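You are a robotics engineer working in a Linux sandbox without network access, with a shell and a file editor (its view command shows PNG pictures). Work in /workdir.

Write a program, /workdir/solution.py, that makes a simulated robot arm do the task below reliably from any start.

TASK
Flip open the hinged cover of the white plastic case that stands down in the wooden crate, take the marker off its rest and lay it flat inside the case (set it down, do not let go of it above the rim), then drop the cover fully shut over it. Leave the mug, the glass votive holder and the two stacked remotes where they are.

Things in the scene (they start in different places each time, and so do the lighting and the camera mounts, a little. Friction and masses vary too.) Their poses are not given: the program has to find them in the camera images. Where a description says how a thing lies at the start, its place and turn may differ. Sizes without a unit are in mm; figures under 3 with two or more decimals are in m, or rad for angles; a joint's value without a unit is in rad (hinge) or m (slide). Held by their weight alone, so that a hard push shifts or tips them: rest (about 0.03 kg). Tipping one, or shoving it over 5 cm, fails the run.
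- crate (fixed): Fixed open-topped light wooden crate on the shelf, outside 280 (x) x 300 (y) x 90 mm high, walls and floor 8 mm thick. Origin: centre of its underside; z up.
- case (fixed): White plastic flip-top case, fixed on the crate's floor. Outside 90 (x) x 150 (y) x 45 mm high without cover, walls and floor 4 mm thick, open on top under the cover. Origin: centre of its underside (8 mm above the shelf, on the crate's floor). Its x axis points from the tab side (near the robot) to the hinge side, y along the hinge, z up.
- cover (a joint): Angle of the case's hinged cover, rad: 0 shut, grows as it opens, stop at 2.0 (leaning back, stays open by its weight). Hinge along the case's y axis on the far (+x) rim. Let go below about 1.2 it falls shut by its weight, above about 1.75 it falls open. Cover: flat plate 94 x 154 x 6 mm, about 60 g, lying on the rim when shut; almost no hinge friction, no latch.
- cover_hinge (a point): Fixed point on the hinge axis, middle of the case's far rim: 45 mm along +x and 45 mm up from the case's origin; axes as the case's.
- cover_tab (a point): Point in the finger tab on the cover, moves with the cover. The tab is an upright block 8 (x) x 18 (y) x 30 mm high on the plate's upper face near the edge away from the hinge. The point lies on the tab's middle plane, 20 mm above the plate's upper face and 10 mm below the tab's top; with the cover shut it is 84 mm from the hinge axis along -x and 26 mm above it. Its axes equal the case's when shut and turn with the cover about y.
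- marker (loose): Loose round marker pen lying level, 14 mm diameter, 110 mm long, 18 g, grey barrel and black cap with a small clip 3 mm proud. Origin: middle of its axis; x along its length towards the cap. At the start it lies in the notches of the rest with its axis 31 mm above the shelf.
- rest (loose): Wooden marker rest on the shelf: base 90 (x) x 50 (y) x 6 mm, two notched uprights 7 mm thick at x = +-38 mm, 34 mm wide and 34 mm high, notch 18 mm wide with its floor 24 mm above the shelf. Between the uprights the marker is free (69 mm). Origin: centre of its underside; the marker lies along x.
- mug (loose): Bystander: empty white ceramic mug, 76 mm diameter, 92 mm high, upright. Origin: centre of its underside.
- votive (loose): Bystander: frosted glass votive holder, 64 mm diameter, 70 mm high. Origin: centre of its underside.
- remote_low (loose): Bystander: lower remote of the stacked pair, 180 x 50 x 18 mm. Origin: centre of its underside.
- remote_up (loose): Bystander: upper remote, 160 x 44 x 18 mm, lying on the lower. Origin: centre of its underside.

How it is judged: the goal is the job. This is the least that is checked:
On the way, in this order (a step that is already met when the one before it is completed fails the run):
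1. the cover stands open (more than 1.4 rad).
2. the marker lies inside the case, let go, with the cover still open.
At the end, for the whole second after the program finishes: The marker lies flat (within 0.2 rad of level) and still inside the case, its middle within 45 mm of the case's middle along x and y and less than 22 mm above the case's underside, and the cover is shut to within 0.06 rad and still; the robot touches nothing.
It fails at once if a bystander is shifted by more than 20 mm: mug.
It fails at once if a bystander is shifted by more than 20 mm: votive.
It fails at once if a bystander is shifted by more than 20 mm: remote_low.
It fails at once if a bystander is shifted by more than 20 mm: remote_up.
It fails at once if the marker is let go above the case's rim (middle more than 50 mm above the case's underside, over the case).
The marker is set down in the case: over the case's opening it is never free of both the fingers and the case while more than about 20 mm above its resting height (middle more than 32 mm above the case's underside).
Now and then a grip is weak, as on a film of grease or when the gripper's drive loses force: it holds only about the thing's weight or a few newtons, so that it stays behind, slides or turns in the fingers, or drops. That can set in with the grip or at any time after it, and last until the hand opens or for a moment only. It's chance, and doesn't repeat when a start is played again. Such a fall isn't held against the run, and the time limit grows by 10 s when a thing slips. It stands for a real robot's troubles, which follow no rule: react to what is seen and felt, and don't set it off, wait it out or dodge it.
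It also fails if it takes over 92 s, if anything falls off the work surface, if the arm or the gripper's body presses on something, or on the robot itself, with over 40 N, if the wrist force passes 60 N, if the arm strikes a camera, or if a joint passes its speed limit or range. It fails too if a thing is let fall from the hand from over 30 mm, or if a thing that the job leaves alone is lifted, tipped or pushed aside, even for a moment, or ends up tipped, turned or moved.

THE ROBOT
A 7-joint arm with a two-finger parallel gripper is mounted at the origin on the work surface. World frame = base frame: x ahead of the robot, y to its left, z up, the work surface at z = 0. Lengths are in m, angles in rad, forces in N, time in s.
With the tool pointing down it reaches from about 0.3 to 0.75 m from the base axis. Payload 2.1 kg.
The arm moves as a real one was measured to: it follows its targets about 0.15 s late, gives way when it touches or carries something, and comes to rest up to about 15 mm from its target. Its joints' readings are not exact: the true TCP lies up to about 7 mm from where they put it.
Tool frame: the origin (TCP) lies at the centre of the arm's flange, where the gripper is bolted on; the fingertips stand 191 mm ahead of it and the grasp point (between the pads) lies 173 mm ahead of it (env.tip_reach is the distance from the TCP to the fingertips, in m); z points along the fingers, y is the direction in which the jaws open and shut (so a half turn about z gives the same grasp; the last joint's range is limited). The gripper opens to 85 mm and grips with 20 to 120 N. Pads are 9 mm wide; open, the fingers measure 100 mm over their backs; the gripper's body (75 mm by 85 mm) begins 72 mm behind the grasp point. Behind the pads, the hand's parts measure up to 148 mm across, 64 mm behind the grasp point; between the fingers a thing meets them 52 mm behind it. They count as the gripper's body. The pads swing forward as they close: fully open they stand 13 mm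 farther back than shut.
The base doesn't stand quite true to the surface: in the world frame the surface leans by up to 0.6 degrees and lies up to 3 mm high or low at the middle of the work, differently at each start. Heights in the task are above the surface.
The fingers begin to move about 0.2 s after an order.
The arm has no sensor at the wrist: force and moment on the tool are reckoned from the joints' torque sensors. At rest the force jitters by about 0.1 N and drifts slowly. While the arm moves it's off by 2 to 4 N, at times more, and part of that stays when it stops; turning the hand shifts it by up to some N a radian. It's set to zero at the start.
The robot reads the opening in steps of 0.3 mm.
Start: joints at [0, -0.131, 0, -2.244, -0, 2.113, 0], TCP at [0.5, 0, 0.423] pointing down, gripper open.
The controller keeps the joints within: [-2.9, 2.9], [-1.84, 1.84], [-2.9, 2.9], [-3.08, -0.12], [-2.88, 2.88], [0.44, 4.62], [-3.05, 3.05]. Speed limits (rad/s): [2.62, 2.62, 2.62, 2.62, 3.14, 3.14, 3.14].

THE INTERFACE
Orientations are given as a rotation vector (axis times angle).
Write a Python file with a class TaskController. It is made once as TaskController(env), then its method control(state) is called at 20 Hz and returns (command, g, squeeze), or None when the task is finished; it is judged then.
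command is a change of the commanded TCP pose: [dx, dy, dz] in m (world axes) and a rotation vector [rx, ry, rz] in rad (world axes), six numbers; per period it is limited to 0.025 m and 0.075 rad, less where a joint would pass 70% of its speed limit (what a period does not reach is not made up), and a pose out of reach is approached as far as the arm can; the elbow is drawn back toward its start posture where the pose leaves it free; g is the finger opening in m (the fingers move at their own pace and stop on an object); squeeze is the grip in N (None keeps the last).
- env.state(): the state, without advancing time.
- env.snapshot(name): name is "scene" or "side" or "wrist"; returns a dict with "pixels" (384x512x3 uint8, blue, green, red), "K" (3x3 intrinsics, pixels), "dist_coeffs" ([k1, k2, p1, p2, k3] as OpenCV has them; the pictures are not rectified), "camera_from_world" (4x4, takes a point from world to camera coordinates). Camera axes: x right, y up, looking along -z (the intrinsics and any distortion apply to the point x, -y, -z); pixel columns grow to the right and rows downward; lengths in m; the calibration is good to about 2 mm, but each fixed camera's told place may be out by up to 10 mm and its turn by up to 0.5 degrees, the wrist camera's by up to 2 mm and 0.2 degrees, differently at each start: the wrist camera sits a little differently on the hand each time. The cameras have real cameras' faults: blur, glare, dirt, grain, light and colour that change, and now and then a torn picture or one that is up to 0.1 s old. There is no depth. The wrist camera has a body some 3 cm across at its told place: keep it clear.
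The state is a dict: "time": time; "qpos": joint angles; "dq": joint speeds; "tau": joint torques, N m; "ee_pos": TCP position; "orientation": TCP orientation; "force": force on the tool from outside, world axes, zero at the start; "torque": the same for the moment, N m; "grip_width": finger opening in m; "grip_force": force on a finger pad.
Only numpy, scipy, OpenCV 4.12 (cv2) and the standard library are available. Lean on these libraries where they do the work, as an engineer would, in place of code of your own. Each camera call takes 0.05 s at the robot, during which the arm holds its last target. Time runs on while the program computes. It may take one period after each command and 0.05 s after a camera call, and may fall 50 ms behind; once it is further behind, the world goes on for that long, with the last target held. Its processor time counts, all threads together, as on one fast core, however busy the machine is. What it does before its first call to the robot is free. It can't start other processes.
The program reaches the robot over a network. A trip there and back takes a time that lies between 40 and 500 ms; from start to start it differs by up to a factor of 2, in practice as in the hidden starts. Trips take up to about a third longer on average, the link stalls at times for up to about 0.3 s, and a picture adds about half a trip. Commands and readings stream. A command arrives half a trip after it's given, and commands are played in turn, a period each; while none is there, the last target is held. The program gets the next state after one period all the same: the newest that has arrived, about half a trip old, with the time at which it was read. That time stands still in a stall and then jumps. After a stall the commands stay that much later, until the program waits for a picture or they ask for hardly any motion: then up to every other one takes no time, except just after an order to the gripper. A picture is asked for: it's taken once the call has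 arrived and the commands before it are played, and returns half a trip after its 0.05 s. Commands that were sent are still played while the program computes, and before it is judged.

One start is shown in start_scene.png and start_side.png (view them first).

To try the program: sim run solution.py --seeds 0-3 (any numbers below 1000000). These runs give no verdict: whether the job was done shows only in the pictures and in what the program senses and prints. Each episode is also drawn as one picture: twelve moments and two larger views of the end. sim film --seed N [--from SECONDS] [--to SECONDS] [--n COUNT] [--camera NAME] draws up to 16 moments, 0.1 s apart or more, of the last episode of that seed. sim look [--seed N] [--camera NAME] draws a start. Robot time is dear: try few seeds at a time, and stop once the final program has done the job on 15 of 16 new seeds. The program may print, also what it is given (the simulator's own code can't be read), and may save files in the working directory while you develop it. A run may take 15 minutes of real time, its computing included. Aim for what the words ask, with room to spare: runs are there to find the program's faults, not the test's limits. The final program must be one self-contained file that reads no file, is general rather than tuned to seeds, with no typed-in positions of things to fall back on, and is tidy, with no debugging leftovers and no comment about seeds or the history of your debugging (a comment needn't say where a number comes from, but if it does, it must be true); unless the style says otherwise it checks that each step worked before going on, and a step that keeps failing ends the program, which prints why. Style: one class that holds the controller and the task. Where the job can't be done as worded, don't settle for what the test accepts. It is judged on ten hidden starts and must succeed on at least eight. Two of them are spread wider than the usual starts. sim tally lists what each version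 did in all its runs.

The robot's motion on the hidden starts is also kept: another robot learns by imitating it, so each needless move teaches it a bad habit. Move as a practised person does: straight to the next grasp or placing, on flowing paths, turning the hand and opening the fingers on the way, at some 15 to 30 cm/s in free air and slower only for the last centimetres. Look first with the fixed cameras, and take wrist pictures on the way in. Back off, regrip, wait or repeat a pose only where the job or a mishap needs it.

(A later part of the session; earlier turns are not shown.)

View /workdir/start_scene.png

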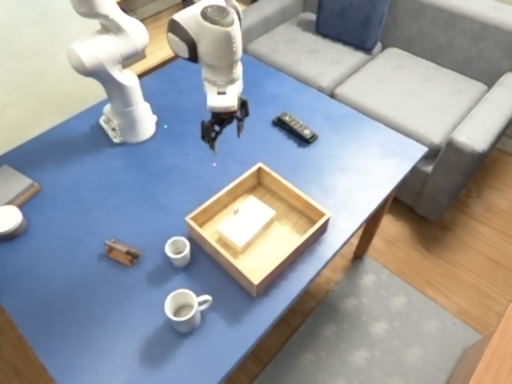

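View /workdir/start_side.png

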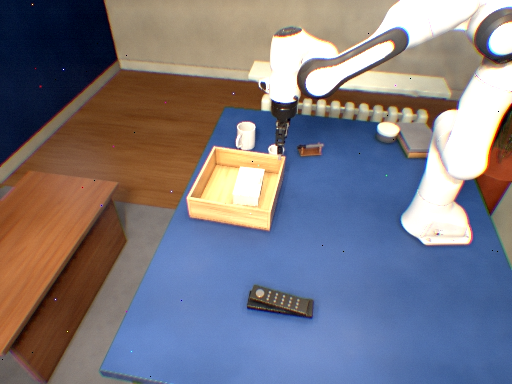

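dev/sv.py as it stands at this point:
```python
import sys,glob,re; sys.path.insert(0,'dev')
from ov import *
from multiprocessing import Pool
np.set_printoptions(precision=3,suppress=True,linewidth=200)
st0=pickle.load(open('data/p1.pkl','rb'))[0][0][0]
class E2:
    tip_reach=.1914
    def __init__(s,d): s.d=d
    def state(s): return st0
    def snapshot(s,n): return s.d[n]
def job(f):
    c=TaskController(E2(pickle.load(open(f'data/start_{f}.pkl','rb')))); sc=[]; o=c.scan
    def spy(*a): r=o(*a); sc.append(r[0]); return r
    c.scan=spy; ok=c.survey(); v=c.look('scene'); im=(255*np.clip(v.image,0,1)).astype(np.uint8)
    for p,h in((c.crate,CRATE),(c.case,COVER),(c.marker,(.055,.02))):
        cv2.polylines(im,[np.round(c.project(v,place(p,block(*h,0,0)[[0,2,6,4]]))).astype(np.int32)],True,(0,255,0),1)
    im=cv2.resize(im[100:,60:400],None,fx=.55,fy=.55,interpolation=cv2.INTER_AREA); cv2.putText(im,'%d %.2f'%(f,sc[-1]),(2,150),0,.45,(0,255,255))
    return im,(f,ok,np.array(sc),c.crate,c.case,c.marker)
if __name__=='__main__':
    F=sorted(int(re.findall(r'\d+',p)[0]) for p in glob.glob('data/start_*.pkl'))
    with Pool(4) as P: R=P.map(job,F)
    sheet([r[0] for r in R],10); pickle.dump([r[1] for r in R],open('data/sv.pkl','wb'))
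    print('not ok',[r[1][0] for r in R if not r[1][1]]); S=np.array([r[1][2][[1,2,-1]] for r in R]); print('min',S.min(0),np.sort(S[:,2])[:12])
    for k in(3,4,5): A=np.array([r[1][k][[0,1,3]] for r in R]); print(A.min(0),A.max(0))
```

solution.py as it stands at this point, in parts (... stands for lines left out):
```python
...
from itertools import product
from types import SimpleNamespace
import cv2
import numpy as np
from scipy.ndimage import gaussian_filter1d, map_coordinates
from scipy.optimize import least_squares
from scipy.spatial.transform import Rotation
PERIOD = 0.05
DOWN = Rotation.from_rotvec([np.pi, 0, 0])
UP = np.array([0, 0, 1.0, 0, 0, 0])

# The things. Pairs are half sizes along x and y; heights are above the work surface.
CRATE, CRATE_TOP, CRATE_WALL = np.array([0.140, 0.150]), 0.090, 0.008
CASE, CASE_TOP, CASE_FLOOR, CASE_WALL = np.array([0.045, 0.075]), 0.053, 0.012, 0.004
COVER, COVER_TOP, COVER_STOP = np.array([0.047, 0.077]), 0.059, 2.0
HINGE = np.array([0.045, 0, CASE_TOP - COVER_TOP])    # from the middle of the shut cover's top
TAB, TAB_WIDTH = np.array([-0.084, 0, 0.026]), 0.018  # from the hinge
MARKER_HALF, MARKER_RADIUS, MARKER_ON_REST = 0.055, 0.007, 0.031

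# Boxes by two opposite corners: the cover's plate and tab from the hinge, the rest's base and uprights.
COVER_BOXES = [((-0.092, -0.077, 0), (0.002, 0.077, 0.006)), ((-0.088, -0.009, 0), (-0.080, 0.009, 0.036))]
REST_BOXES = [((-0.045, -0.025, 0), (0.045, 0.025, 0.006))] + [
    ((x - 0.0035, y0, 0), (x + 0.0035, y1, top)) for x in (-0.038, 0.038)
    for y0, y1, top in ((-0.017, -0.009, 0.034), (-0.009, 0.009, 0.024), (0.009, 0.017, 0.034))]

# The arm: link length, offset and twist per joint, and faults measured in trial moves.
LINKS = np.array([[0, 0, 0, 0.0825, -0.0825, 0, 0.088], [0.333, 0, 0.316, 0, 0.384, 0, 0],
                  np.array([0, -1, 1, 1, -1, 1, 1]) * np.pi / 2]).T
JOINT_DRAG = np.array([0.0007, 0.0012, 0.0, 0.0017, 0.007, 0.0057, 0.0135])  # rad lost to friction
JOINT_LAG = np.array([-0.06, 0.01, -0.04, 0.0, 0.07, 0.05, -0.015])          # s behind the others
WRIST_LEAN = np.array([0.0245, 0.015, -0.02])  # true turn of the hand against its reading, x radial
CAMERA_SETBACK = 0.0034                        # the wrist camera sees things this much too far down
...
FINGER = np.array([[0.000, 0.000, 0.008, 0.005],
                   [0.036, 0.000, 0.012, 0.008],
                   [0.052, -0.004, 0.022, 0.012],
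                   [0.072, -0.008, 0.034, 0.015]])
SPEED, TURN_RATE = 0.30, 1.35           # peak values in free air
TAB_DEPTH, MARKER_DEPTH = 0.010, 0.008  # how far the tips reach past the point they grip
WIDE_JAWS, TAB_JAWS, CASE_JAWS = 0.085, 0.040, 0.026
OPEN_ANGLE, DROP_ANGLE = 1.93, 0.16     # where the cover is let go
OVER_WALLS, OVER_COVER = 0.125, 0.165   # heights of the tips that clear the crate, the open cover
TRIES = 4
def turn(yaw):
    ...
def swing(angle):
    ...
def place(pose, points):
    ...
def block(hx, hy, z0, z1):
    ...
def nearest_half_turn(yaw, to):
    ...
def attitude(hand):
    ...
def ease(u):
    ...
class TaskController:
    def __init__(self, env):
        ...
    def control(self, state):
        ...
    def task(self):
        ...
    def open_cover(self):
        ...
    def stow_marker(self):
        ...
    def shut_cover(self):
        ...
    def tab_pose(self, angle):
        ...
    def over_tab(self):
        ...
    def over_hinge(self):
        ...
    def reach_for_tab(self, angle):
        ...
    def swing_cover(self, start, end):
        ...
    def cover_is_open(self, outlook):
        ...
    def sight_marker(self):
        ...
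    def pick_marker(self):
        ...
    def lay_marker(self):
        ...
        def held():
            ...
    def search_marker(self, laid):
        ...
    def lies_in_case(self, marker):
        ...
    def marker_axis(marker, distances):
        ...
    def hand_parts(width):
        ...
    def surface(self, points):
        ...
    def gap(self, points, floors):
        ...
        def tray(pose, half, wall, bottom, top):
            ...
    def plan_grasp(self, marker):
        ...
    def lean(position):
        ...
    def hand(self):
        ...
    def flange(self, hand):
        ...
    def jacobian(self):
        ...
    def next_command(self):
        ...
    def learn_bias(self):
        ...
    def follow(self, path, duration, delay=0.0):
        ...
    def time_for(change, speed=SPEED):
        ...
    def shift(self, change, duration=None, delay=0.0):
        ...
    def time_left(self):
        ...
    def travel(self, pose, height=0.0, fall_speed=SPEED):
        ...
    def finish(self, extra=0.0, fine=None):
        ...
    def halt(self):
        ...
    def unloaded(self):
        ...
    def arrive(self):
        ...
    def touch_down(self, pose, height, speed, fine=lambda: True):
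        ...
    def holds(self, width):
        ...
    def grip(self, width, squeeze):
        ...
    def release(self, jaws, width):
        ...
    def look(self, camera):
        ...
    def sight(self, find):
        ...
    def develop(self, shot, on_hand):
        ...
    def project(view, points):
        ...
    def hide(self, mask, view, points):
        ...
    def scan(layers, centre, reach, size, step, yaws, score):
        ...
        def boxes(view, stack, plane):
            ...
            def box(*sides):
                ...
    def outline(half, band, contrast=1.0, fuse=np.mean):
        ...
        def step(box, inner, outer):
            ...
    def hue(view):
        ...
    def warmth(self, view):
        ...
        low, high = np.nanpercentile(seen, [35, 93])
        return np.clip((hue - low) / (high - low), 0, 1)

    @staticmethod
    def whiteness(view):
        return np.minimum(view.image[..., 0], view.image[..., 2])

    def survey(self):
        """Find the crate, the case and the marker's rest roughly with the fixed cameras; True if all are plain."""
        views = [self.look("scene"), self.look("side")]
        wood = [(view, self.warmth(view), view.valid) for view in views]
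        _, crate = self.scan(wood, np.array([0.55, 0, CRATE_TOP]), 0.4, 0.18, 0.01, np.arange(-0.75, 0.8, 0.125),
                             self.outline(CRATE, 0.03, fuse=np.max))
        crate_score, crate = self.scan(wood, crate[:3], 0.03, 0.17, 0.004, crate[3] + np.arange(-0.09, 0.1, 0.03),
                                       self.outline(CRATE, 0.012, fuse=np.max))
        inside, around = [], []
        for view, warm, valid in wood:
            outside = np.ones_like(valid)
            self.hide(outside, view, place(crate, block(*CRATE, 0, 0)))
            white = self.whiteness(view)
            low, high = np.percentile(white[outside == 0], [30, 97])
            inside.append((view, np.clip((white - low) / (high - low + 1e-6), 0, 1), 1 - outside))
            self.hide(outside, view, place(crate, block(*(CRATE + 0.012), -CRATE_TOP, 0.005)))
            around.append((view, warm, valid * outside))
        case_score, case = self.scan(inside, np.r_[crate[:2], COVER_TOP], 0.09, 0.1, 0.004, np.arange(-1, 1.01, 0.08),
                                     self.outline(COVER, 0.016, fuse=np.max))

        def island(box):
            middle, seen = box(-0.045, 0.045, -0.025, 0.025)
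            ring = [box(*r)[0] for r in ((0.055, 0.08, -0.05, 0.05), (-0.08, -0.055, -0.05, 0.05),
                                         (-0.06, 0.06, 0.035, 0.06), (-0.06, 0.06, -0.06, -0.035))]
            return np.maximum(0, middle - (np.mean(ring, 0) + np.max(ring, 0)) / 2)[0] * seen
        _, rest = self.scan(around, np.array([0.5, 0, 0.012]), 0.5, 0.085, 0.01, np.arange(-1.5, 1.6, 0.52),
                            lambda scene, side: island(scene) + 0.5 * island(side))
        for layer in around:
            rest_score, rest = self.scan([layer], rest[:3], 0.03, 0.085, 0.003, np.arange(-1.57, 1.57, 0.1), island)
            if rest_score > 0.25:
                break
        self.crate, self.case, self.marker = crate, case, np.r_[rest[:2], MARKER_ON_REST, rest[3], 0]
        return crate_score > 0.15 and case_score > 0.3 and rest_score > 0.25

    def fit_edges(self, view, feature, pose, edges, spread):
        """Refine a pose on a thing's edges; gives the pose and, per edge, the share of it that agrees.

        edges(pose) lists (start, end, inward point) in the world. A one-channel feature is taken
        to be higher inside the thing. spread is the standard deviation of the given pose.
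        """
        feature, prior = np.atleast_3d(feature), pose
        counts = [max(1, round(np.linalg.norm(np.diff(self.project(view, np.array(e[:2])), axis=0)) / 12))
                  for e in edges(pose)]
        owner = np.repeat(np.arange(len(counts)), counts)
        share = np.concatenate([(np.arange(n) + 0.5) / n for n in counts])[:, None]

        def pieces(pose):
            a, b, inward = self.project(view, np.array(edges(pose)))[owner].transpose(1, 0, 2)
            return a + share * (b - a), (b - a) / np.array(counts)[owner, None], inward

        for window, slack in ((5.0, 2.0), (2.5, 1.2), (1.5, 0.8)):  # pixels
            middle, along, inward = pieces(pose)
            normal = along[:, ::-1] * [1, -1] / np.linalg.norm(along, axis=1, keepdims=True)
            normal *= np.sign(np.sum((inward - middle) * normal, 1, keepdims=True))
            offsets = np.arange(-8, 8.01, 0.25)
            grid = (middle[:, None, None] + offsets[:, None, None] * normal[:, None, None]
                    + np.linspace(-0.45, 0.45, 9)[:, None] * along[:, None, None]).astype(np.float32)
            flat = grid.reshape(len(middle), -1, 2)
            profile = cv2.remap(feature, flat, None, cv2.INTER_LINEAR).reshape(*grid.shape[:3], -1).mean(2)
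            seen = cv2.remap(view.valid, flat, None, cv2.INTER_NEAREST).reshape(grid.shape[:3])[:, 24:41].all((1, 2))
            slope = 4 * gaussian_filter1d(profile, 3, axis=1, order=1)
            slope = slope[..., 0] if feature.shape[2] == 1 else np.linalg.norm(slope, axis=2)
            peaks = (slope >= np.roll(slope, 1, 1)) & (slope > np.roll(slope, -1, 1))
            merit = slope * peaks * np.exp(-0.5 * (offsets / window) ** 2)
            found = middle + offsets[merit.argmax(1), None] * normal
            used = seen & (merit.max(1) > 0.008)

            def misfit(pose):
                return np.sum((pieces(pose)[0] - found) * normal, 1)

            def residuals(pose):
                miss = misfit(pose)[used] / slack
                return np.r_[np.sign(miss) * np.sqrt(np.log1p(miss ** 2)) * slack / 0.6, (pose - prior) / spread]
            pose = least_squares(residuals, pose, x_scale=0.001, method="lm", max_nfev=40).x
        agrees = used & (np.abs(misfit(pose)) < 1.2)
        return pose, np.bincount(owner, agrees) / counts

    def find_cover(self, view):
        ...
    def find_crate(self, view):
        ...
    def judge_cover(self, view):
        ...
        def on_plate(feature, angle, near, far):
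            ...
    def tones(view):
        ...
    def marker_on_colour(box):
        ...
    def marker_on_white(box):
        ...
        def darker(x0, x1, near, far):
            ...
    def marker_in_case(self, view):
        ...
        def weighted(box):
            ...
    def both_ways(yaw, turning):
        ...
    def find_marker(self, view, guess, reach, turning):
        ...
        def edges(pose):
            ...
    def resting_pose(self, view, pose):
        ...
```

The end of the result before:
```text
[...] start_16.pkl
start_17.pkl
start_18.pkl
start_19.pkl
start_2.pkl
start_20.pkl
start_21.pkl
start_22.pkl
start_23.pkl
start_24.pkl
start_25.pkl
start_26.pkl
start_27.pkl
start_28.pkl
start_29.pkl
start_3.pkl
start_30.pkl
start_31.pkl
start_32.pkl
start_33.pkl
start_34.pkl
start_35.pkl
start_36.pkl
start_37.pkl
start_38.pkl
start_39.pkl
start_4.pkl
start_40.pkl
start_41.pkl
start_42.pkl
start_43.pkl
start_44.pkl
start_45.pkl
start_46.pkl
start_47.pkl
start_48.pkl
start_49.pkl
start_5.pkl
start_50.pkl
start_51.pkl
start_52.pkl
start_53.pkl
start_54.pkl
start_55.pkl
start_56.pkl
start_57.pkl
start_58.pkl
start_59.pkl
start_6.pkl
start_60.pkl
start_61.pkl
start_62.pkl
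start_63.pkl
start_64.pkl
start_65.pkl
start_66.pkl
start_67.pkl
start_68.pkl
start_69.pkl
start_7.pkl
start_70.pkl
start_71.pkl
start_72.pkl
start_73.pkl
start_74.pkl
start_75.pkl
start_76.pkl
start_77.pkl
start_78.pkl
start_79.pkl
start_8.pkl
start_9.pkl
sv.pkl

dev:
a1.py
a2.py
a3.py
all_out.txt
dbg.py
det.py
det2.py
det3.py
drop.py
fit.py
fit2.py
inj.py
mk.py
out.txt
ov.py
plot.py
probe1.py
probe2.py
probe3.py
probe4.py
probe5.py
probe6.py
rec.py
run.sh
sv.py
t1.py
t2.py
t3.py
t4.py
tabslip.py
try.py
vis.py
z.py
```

```bash
cd /workdir && cat dev/ov.py | head -60; cat > dev/sv2.py <<'E'
import sys; sys.path.insert(0,'dev')
from sv import *
F=[int(a) for a in sys.argv[1:]]
R={r[0]:r for r in pickle.load(open('data/sv.pkl','rb'))}
ims=[]
for f in F:
    d=pickle.load(open(f'data/start_{f}.pkl','rb')); c=TaskController(E2(d)); _,ok,sc,cr,ca,ma=R[f]; print(f,sc,cr,ca,ma)
    for n in('scene','side','wrist'):
        v=c.look(n); im=(255*np.clip(v.image,0,1)).astype(np.uint8)
        for p,h in((cr,CRATE),(ca,COVER),(ma,(.055,.02))):
            cv2.polylines(im,[np.round(c.project(v,place(p,block(*h,0,0)[[0,2,6,4]]))).astype(np.int32)],True,(0,255,0),1)
        ims.append(im)
sheet(ims,3)
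E
python3 dev/sv2.py 73 1004 1007 75
```

View /workdir/pics/a.png

```text
import sys,pickle; sys.path.insert(0,'.')
from solution import *
class Env:
    tip_reach=.1914
    def state(s): return s.st
def each(seeds):
    for f in seeds:
        d=pickle.load(open(f'data/run_{f}.pkl','rb')); e=Env(); e.st=d['log'][0][0]; c=TaskController(e); c.crate,c.case,c.rest=d['crate'],d['case'],d['rest']
        yield f,d,c
def draw(c,v,r,name):
    im=(255*np.clip(v.image,0,1)**.7).astype(np.uint8)
    cv2.drawContours(im,cv2.findContours(v.valid,cv2.RETR_LIST,cv2.CHAIN_APPROX_NONE)[0],-1,(0,0,255))
    P=lambda p:np.round(c.project(v,p)).astype(np.int32)
    cv2.polylines(im,[P(place(c.crate,block(*CRATE,0,0)[[0,2,6,4]]))],True,(255,255,0),1)
    if r is not None:
        if name=='find_cover': cv2.polylines(im,[P(place(r,block(*COVER,0,0)[[0,2,6,4]]))],True,(0,255,0),1)
        else: cv2.polylines(im,[P(c.marker_axis(r,[-.055,.055]))],False,(0,255,0),1)
    return im
def sheet(ims,n=4):
    while len(ims)%n: ims.append(0*ims[0])
    cv2.imwrite('pics/a.png',np.vstack([np.hstack(ims[i:i+n]) for i in range(0,len(ims),n)]))
if __name__=='__main__':
    ims=[]
    for f,d,c in each(sys.argv[1:]):
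        for name,t,i,a,r in d['ev']:
            if name in('find_cover','find_marker'):
                sh,c.state,w=d['shots'][i]; im=draw(c,c.develop(sh,True),r,name)
                if len(sys.argv)>3: im=im[40:,60:460].copy()
                cv2.putText(im,'%s %.1f'%(f,t),(5,20),0,.6,(0,255,255)); ims.append(im)
    sheet(ims)
73 [0.463 0.384 0.446 1.2   0.812] [0.635 0.158 0.09  0.155] [ 0.608  0.083  0.059 -0.04 ] [ 0.462 -0.179  0.031 -0.27   0.   ]
1004 [0.537 0.352 0.597 0.54  0.463] [ 0.54   0.056  0.09  -0.03 ] [ 0.517  0.089  0.059 -0.04 ] [ 0.721 -0.347  0.031 -0.07   0.   ]
1007 [0.45  0.308 0.576 0.502 0.417] [ 0.497 -0.005  0.09  -0.095] [ 0.469  0.04   0.059 -0.28 ] [ 0.891 -0.118  0.031 -1.27   0.   ]
75 [0.517 0.379 0.634 0.723 0.35 ] [0.51 0.06 0.09 0.06] [0.491 0.084 0.059 0.28 ] [ 0.355 -0.283  0.031  0.13   0.   ]
```

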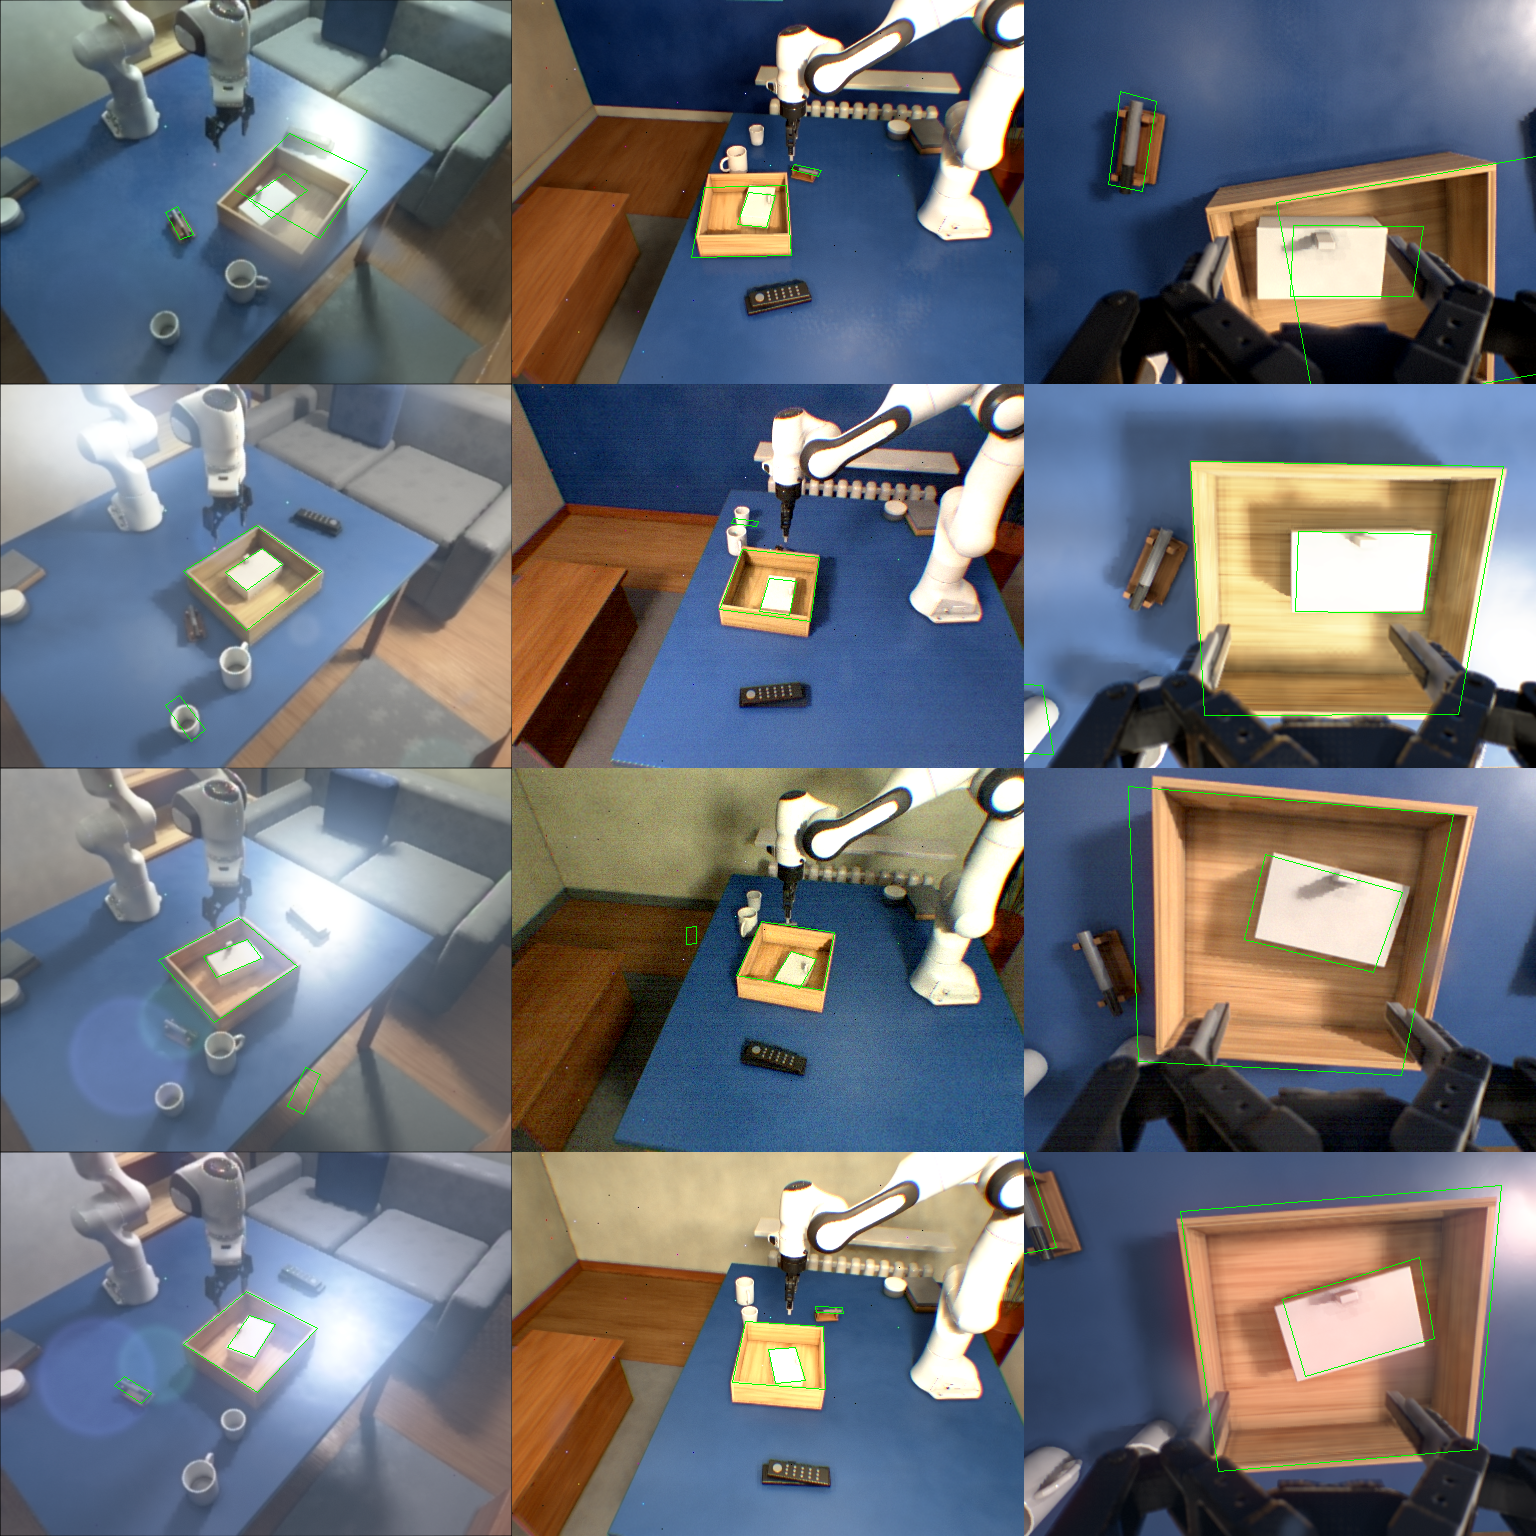

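```bash
cd /workdir && cp data/sv.pkl data/sv_old.pkl && cp solution.py dev/sol_v1.py && python3 - <<'E'
s=open('solution.py').read()
a=s.index("    def survey(self):"); b=s.index("    def fit_edges(")
new='''    def survey(self):
        """Find the crate, the case and the marker's rest roughly from the start pose; True if all are plain."""
        views = [self.look(camera) for camera in ("scene", "side", "wrist")]
        wood = [(view, self.warmth(view), view.valid) for view in views]
        _, crate = self.scan(wood, np.array([0.55, 0, CRATE_TOP]), 0.4, 0.18, 0.01, np.arange(-0.75, 0.8, 0.125),
                             self.outline(CRATE, 0.03))
        crate_score, crate = self.scan(wood, crate[:3], 0.03, 0.17, 0.004, crate[3] + np.arange(-0.09, 0.1, 0.03),
                                       self.outline(CRATE, 0.012))
        inside, around = [], []
        for view, warm, valid in wood:
            outside = np.ones_like(valid)
            self.hide(outside, view, place(crate, block(*CRATE, 0, 0)))
            if not outside.all():
                white = self.whiteness(view)
                low, high = np.percentile(white[outside == 0], [30, 97])
                inside.append((view, np.clip((white - low) / (high - low + 1e-6), 0, 1), valid * (1 - outside)))
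            self.hide(outside, view, place(crate, block(*(CRATE + 0.012), -CRATE_TOP, 0.005)))
            around.append((view, np.dstack([warm, -np.log(view.image[..., 0] + 0.05)]), valid * outside))
        case_score, case = self.scan(inside, np.r_[crate[:2], COVER_TOP], 0.09, 0.1, 0.004, np.arange(-1, 1.01, 0.08),
                                     self.outline(COVER, 0.016))
        _, rest = self.scan(around, np.array([0.45, 0, 0.012]), 0.5, 0.085, 0.01, np.arange(-1.5, 1.6, 0.52),
                            self.brown_island)
        rest_score, rest = self.scan(around, rest[:3], 0.03, 0.085, 0.003, np.arange(-1.57, 1.57, 0.1),
                                     self.brown_island)
        self.crate, self.case, self.marker = crate, case, np.r_[rest[:2], MARKER_ON_REST, rest[3], 0]
        return crate_score > 0.1 and case_score > 0.2 and rest_score > 0.25

    @staticmethod
    def brown_island(*boxes):
        """Score of a patch of the rest's size that is both warmer and darker than all around it."""
        score = 0
        for box in boxes:
            middle, seen = box(-0.045, 0.045, -0.025, 0.025)
            ring = [box(*r) for r in ((0.055, 0.08, -0.05, 0.05), (-0.08, -0.055, -0.05, 0.05),
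                                      (-0.06, 0.06, 0.035, 0.06), (-0.06, 0.06, -0.06, -0.035))]
            weights = np.minimum(1, 4 * np.array([share for _, share in ring]))[:, None]
            steps = (middle - np.array([part for part, _ in ring])) * weights
            warmer = (steps.sum(0)[0] / (weights.sum(0)[0] + 0.01) + (steps + 1 - weights).min(0)[0]) / 2
            darker = steps.sum(0)[1] / (weights.sum(0)[0] + 0.01)
            score += np.maximum(warmer, 0) * np.clip(0.3 + darker / 0.25, 0, 1) * seen * weights.mean(0)[0]
        return score

'''
open('solution.py','w').write(s[:a]+new+s[b:])
E
cat > dev/sv3.py <<'E'
import sys,time; sys.path.insert(0,'dev')
from sv import *
old={r[0]:r for r in pickle.load(open('data/sv_old.pkl','rb'))}
def job(f):
    c=TaskController(E2(pickle.load(open(f'data/start_{f}.pkl','rb')))); calls=[]; o=c.scan
    def spy(*a): r=o(*a); calls.append((a,r)); return r
    c.scan=spy; t=time.process_time(); ok=c.survey(); t=time.process_time()-t
    out=[]
    for k,rad in((0,.05),(2,.025),(3,.06)):
        a,r=calls[k]; maps=[]
        def keep(*b): m=a[-1](*b); maps.append(m); return m
        o(*a[:-1],keep); n=int(a[2]/a[4]); g=np.mgrid[-n:n+1,-n:n+1][::-1].transpose(1,2,0)*a[4]; sec=(-9,None)
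        for yaw,m in zip(a[5],maps):
            p=g@turn(yaw)[:2,:2].T+a[1][:2]; m=np.where(np.linalg.norm(p-r[1][:2],axis=-1)>rad,m,-9)
            if m.max()>sec[0]: sec=(m.max(),p.reshape(-1,2)[m.argmax()])
        out.append((r[0],sec[0],*sec[1]))
    return f,ok,np.array(out),np.array([calls[k][1][0] for k in(1,2,-1)]),c.crate,c.case,c.marker,t
if __name__=='__main__':
    F=sorted(int(re.findall(r'\d+',p)[0]) for p in glob.glob('data/start_*.pkl'))
    with Pool(4) as P: R=P.map(job,F)
    print('time',np.mean([r[-1] for r in R]),'notok',[r[0] for r in R if not r[1]],'min',np.min([r[3] for r in R],0))
    for k,nm in enumerate(('crate','case','rest')):
        print(nm)
        for r in sorted(R,key=lambda r:-r[2][k,1]/r[2][k,0])[:6]: print('  ',r[0],r[2][k],r[4+k][:2])
        for r in R:
            if r[0] not in old: continue
            d=(r[4+k]-old[r[0]][3+k])[[0,1,3]]; d[2]=nearest_half_turn(d[2],0)
            if np.hypot(*d[:2])>.025 or abs(d[2])>.25: print('  DIFF',r[0],d)
E
OMP_NUM_THREADS=1 python3 dev/sv3.py
```

```text
time 0.5691478337386365 notok [] min [0.171 0.328 0.749]
crate
   9 [0.336 0.256 0.572 0.225] [0.582 0.141]
   32 [0.329 0.247 0.6   0.21 ] [0.598 0.146]
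   64 [0.356 0.266 0.53  0.26 ] [0.526 0.2  ]
   61 [0.324 0.242 0.515 0.197] [0.524 0.14 ]
   53 [0.399 0.297 0.51  0.156] [0.518 0.097]
   54 [0.364 0.27  0.485 0.113] [0.482 0.166]
  DIFF 53 [ 0.007 -0.025  0.   ]
  DIFF 73 [ 0.009 -0.076 -0.03 ]
  DIFF 79 [-0.032  0.014 -0.095]
case
   1005 [0.365 0.304 0.459 0.219] [0.458 0.247]
   76 [0.406 0.277 0.511 0.048] [0.519 0.021]
   28 [0.431 0.288 0.415 0.263] [0.416 0.235]
   41 [0.389 0.257 0.604 0.164] [0.601 0.19 ]
   16 [0.423 0.268 0.545 0.11 ] [0.552 0.085]
   9 [0.43  0.268 0.551 0.202] [0.56  0.176]
  DIFF 73 [-0.001 -0.039  0.   ]
rest
   26 [0.808 0.775 0.448 0.425] [ 0.381 -0.243]
   15 [1.347 0.803 0.544 0.436] [ 0.374 -0.309]
   74 [1.403 0.813 0.507 0.385] [ 0.527 -0.141]
   1007 [0.819 0.45  0.528 0.365] [ 0.534 -0.22 ]
   43 [ 1.069  0.577 -0.027 -0.399] [ 0.438 -0.291]
   20 [1.3   0.691 0.456 0.401] [ 0.392 -0.198]
  DIFF 29 [-0.004  0.01  -0.3  ]
  DIFF 52 [0.004 0.004 0.3  ]
  DIFF 69 [0.01  0.019 0.3  ]
  DIFF 72 [0.001 0.006 0.3  ]
  DIFF 74 [-0.004  0.004 -0.3  ]
  DIFF 75 [0.012 0.016 0.3  ]
  DIFF 1002 [ 0.026 -0.003  0.1  ]
  DIFF 1004 [-0.204  0.183 -0.4  ]
  DIFF 1007 [-0.357 -0.101 -1.542]
```

```bash
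cd /workdir && cat > dev/sv2.py <<'E'
import sys; sys.path.insert(0,'dev')
from sv import *
ims=[]
for f in sys.argv[1:]:
    d=pickle.load(open(f'data/start_{f}.pkl','rb')); c=TaskController(E2(d)); c.survey()
    for n in('scene','side','wrist'):
        v=c.look(n); im=(255*np.clip(v.image,0,1)).astype(np.uint8)
        for p,h in((c.crate,CRATE),(c.case,COVER),(c.marker,(.055,.02))):
            cv2.polylines(im,[np.round(c.project(v,place(p,block(*h,0,0)[[0,2,6,4]]))).astype(np.int32)],True,(0,255,0),1)
        ims.append(im); ims.append(np.dstack([(255*c.warmth(v)).astype(np.uint8)]*3))
sheet([cv2.resize(i,None,fx=.66,fy=.66,interpolation=cv2.INTER_AREA) for i in ims],6)
E
python3 dev/sv2.py 26 15 74 1007 1005 69
```

View /workdir/pics/a.png

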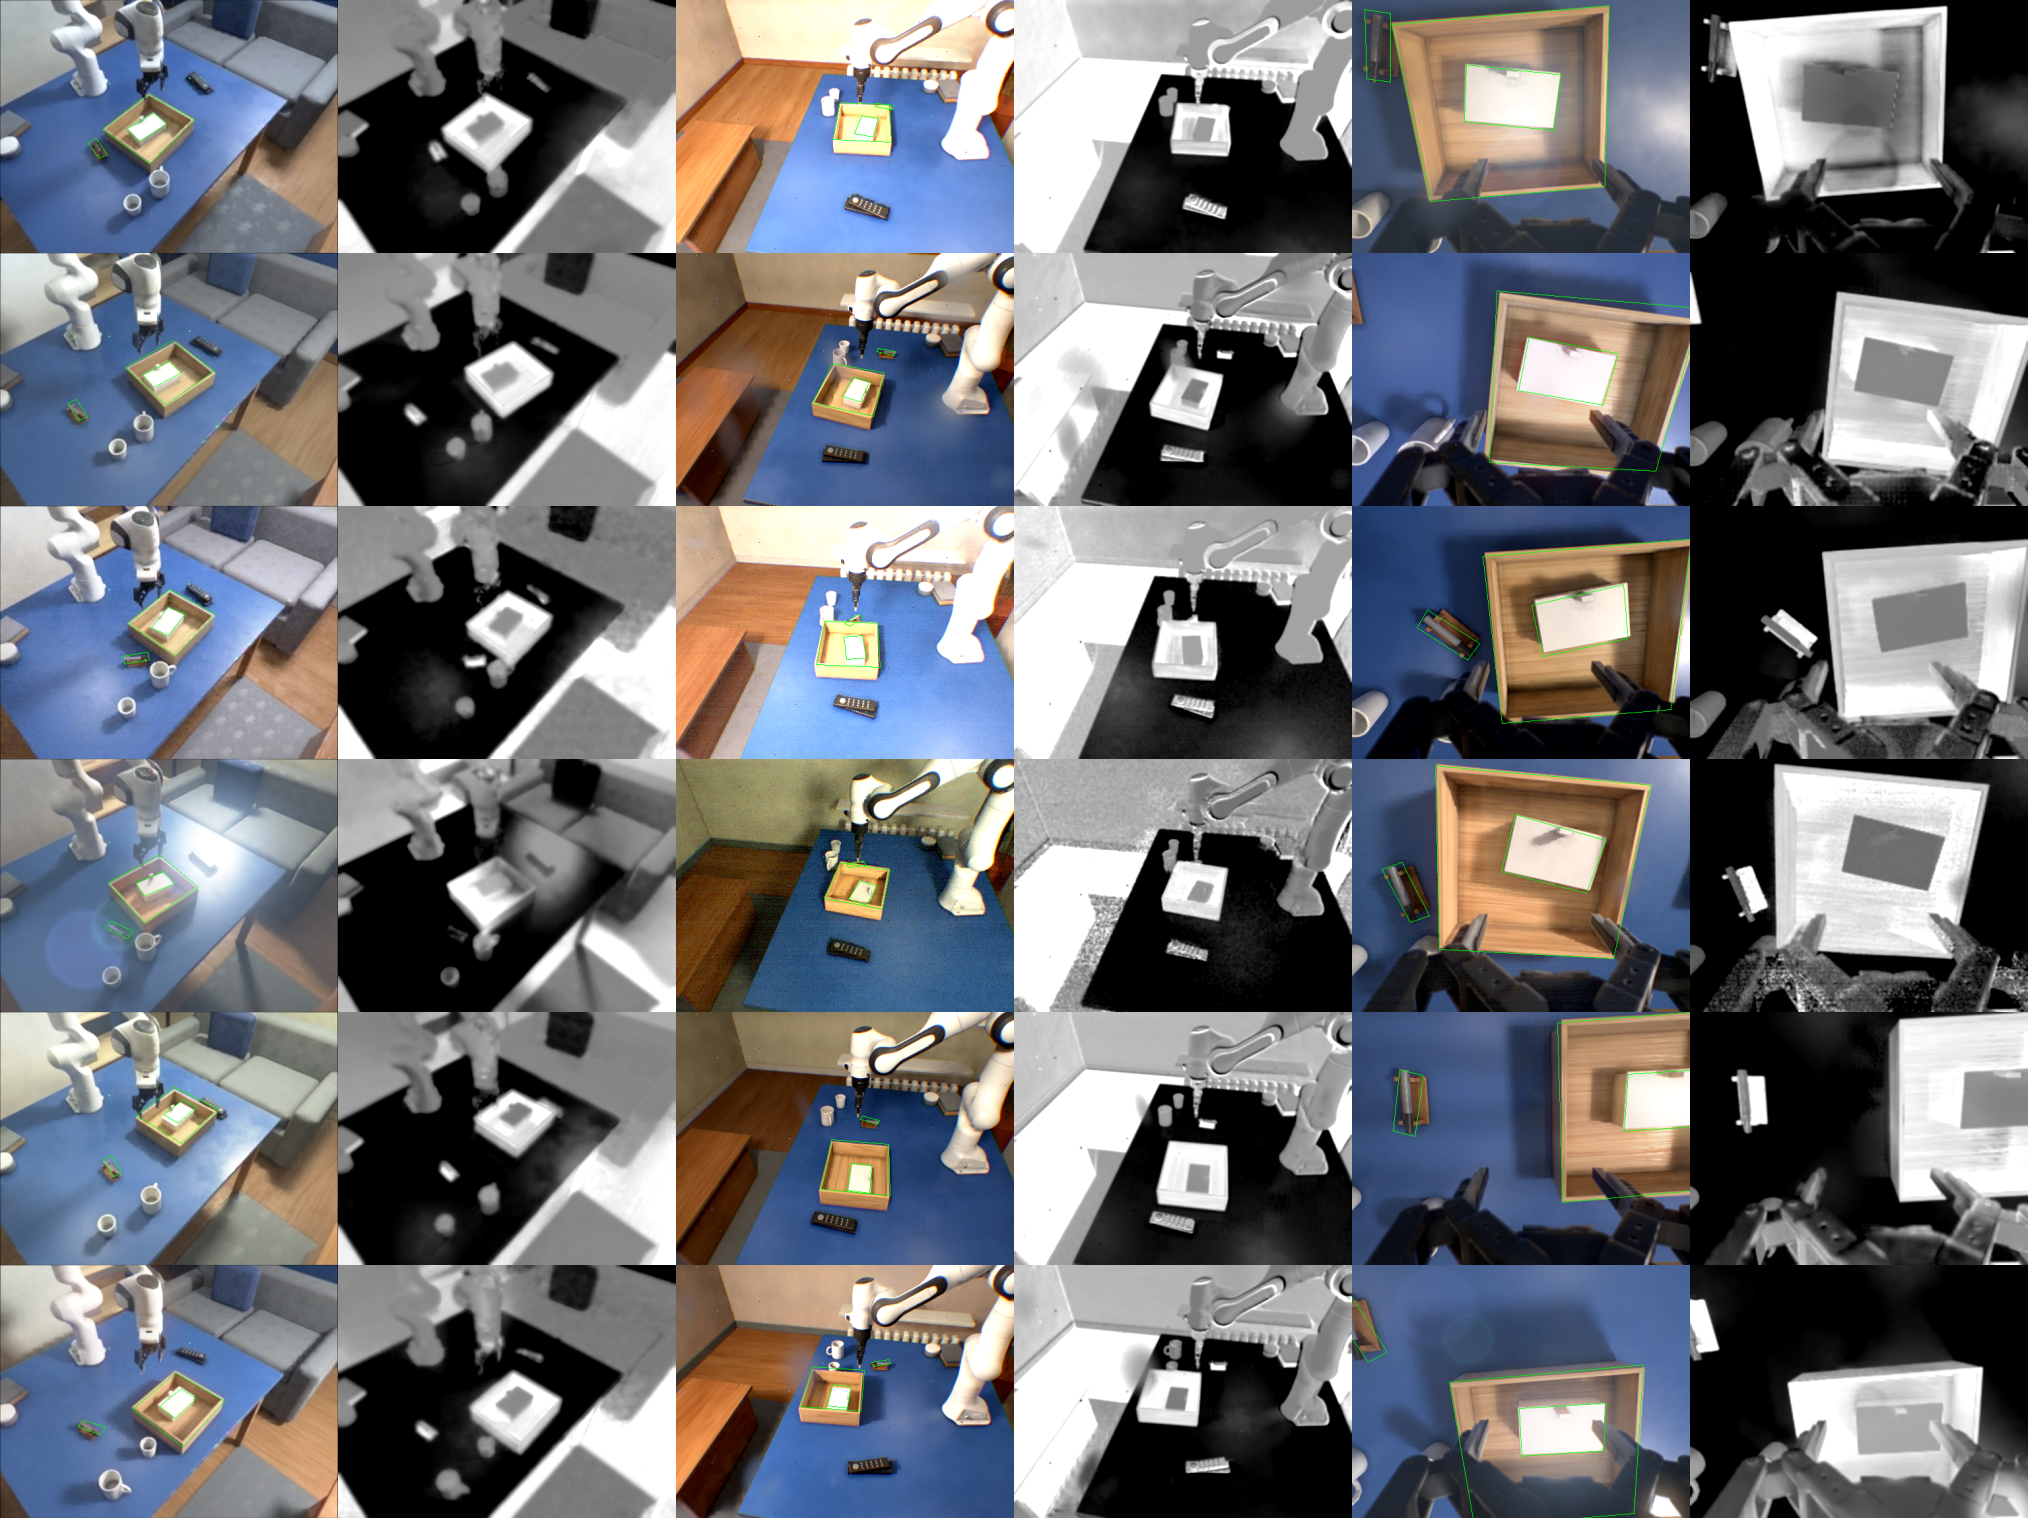

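```bash
cd /workdir && python3 - <<'E'
s=open('solution.py').read()
a=s.index("    @staticmethod\n    def brown_island"); b=s.index("    def fit_edges(")
new='''    @staticmethod
    def brown_island(*boxes):
        """Score of a patch of the rest's size that is warmer than each part of a ring around it, and darker."""
        ring = [(x, x + 0.025, -0.025, 0.025) for x in (-0.085, 0.06)]
        ring += [(x, x + 0.05, y, y + 0.025) for x in (-0.075, -0.025, 0.025) for y in (-0.06, 0.035)]
        score = 0
        for box, weight in zip(boxes, (1.0, 0.4, 1.0)):  # the side camera sees the surface at a grazing angle
            middle, seen = box(-0.045, 0.045, -0.025, 0.025)
            parts, shares = map(np.array, zip(*(box(*part) for part in ring)))
            shown = np.minimum(1, 4 * shares)
            steps = (middle - parts) * shown[:, None]
            warmer, darker = steps.sum(0) / (shown.sum(0) + 0.01)
            least = (steps[:, 0] + 1 - shown).min(0)
            plain = np.maximum(0.3 * warmer + 0.7 * np.minimum(least, warmer), 0) * np.clip(0.3 + darker / 0.25, 0, 1)
            score += weight * plain * seen * shown.mean(0)
        return score

'''
open('solution.py','w').write(s[:a]+new+s[b:])
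E
cat >> dev/sv3.py <<'E'
    import os
    E=[]
    for r in R:
        if os.path.exists(f'data/run_{r[0]}.pkl'):
            d=pickle.load(open(f'data/run_{r[0]}.pkl','rb'))
            if d['rest'] is None: continue
            row=[]
            for m,t in((r[6],d['rest']),(old[r[0]][5],d['rest']),(r[5],d['case']),(old[r[0]][4],d['case'])):
                row+=[np.hypot(*(m-np.r_[t,0][:len(m)])[:2]),abs(nearest_half_turn(m[3]-t[3],0))]
            E.append(row)
    print(len(E),'rest new/old, case new/old',np.mean(E,0),np.max(E,0))
E
OMP_NUM_THREADS=1 python3 dev/sv3.py
```

```text
time 0.5947251128750001 notok [] min [0.171 0.328 0.572]
crate
   9 [0.336 0.256 0.572 0.225] [0.582 0.141]
   32 [0.329 0.247 0.6   0.21 ] [0.598 0.146]
   64 [0.356 0.266 0.53  0.26 ] [0.526 0.2  ]
   61 [0.324 0.242 0.515 0.197] [0.524 0.14 ]
   53 [0.399 0.297 0.51  0.156] [0.518 0.097]
   54 [0.364 0.27  0.485 0.113] [0.482 0.166]
  DIFF 53 [ 0.007 -0.025  0.   ]
  DIFF 73 [ 0.009 -0.076 -0.03 ]
  DIFF 79 [-0.032  0.014 -0.095]
case
   1005 [0.365 0.304 0.459 0.219] [0.458 0.247]
   76 [0.406 0.277 0.511 0.048] [0.519 0.021]
   28 [0.431 0.288 0.415 0.263] [0.416 0.235]
   41 [0.389 0.257 0.604 0.164] [0.601 0.19 ]
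   16 [0.423 0.268 0.545 0.11 ] [0.552 0.085]
   9 [0.43  0.268 0.551 0.202] [0.56  0.176]
  DIFF 73 [-0.001 -0.039  0.   ]
rest
   29 [ 0.812  0.424  0.674 -0.223] [ 0.389 -0.39 ]
   26 [0.694 0.345 0.386 0.434] [ 0.382 -0.244]
   22 [0.932 0.442 0.405 0.408] [ 0.301 -0.312]
   1000 [ 0.573  0.268  0.879 -0.084] [ 0.53  -0.341]
   7 [ 1.077  0.485  0.672 -0.188] [ 0.39  -0.299]
   50 [ 1.051  0.438  0.674 -0.178] [ 0.464 -0.315]
  DIFF 0 [ 0.017 -0.006  0.3  ]
  DIFF 6 [-0.     0.003 -0.3  ]
  DIFF 68 [-0.003  0.011 -0.3  ]
  DIFF 69 [0.002 0.008 0.3  ]
  DIFF 74 [-0.004  0.002 -0.5  ]
  DIFF 1000 [0.006 0.003 0.3  ]
  DIFF 1004 [-0.2    0.182 -0.4  ]
  DIFF 1007 [-0.356 -0.104 -1.542]
24 rest new/old, case new/old [0.007 0.076 0.01  0.034 0.005 0.025 0.009 0.021] [0.014 0.275 0.026 0.094 0.01  0.06  0.022 0.052]
```

```bash
cd /workdir && python3 - <<'E'
s=open('solution.py').read()
old=s[s.index("        _, rest = self.scan(around, np.array([0.45"):s.index("        self.crate, self.case, self.marker = crate")]
new='''        rest_score, rest = self.scan(around, np.array([0.45, 0, 0.012]), 0.5, 0.085, 0.01, np.arange(-1.5, 1.6, 0.52),
                                     self.brown_island)
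        _, rest = self.scan(around[::2], rest[:3], 0.024, 0.07, 0.003, np.arange(-1.57, 1.57, 0.1),
                            self.outline(REST, 0.018))
'''
s=s.replace(old,new)
s=s.replace("MARKER_HALF, MARKER_RADIUS, MARKER_ON_REST = 0.055, 0.007, 0.031\n","MARKER_HALF, MARKER_RADIUS, MARKER_ON_REST = 0.055, 0.007, 0.031\nREST = np.array([0.045, 0.025])\n")
open('solution.py','w').write(s)
E
sed -i 's/for k in(1,2,-1)/for k in(1,2,3)/' dev/sv3.py; OMP_NUM_THREADS=1 python3 dev/sv3.py | tail -n +19
```

```text
  DIFF 73 [-0.001 -0.039  0.   ]
rest
   29 [ 0.812  0.424  0.674 -0.223] [ 0.395 -0.389]
   26 [0.694 0.345 0.386 0.434] [ 0.382 -0.241]
   22 [0.932 0.442 0.405 0.408] [ 0.301 -0.312]
   1000 [ 0.573  0.268  0.879 -0.084] [ 0.522 -0.336]
   7 [ 1.077  0.485  0.672 -0.188] [ 0.396 -0.3  ]
   50 [ 1.051  0.438  0.674 -0.178] [ 0.464 -0.315]
  DIFF 15 [0.004 0.003 0.3  ]
  DIFF 74 [-0.002  0.004 -0.4  ]
  DIFF 1004 [-0.206  0.184 -0.4  ]
  DIFF 1007 [-0.357 -0.101 -1.542]
24 rest new/old, case new/old [0.006 0.065 0.01  0.034 0.005 0.025 0.009 0.021] [0.011 0.336 0.026 0.094 0.01  0.06  0.022 0.052]
```

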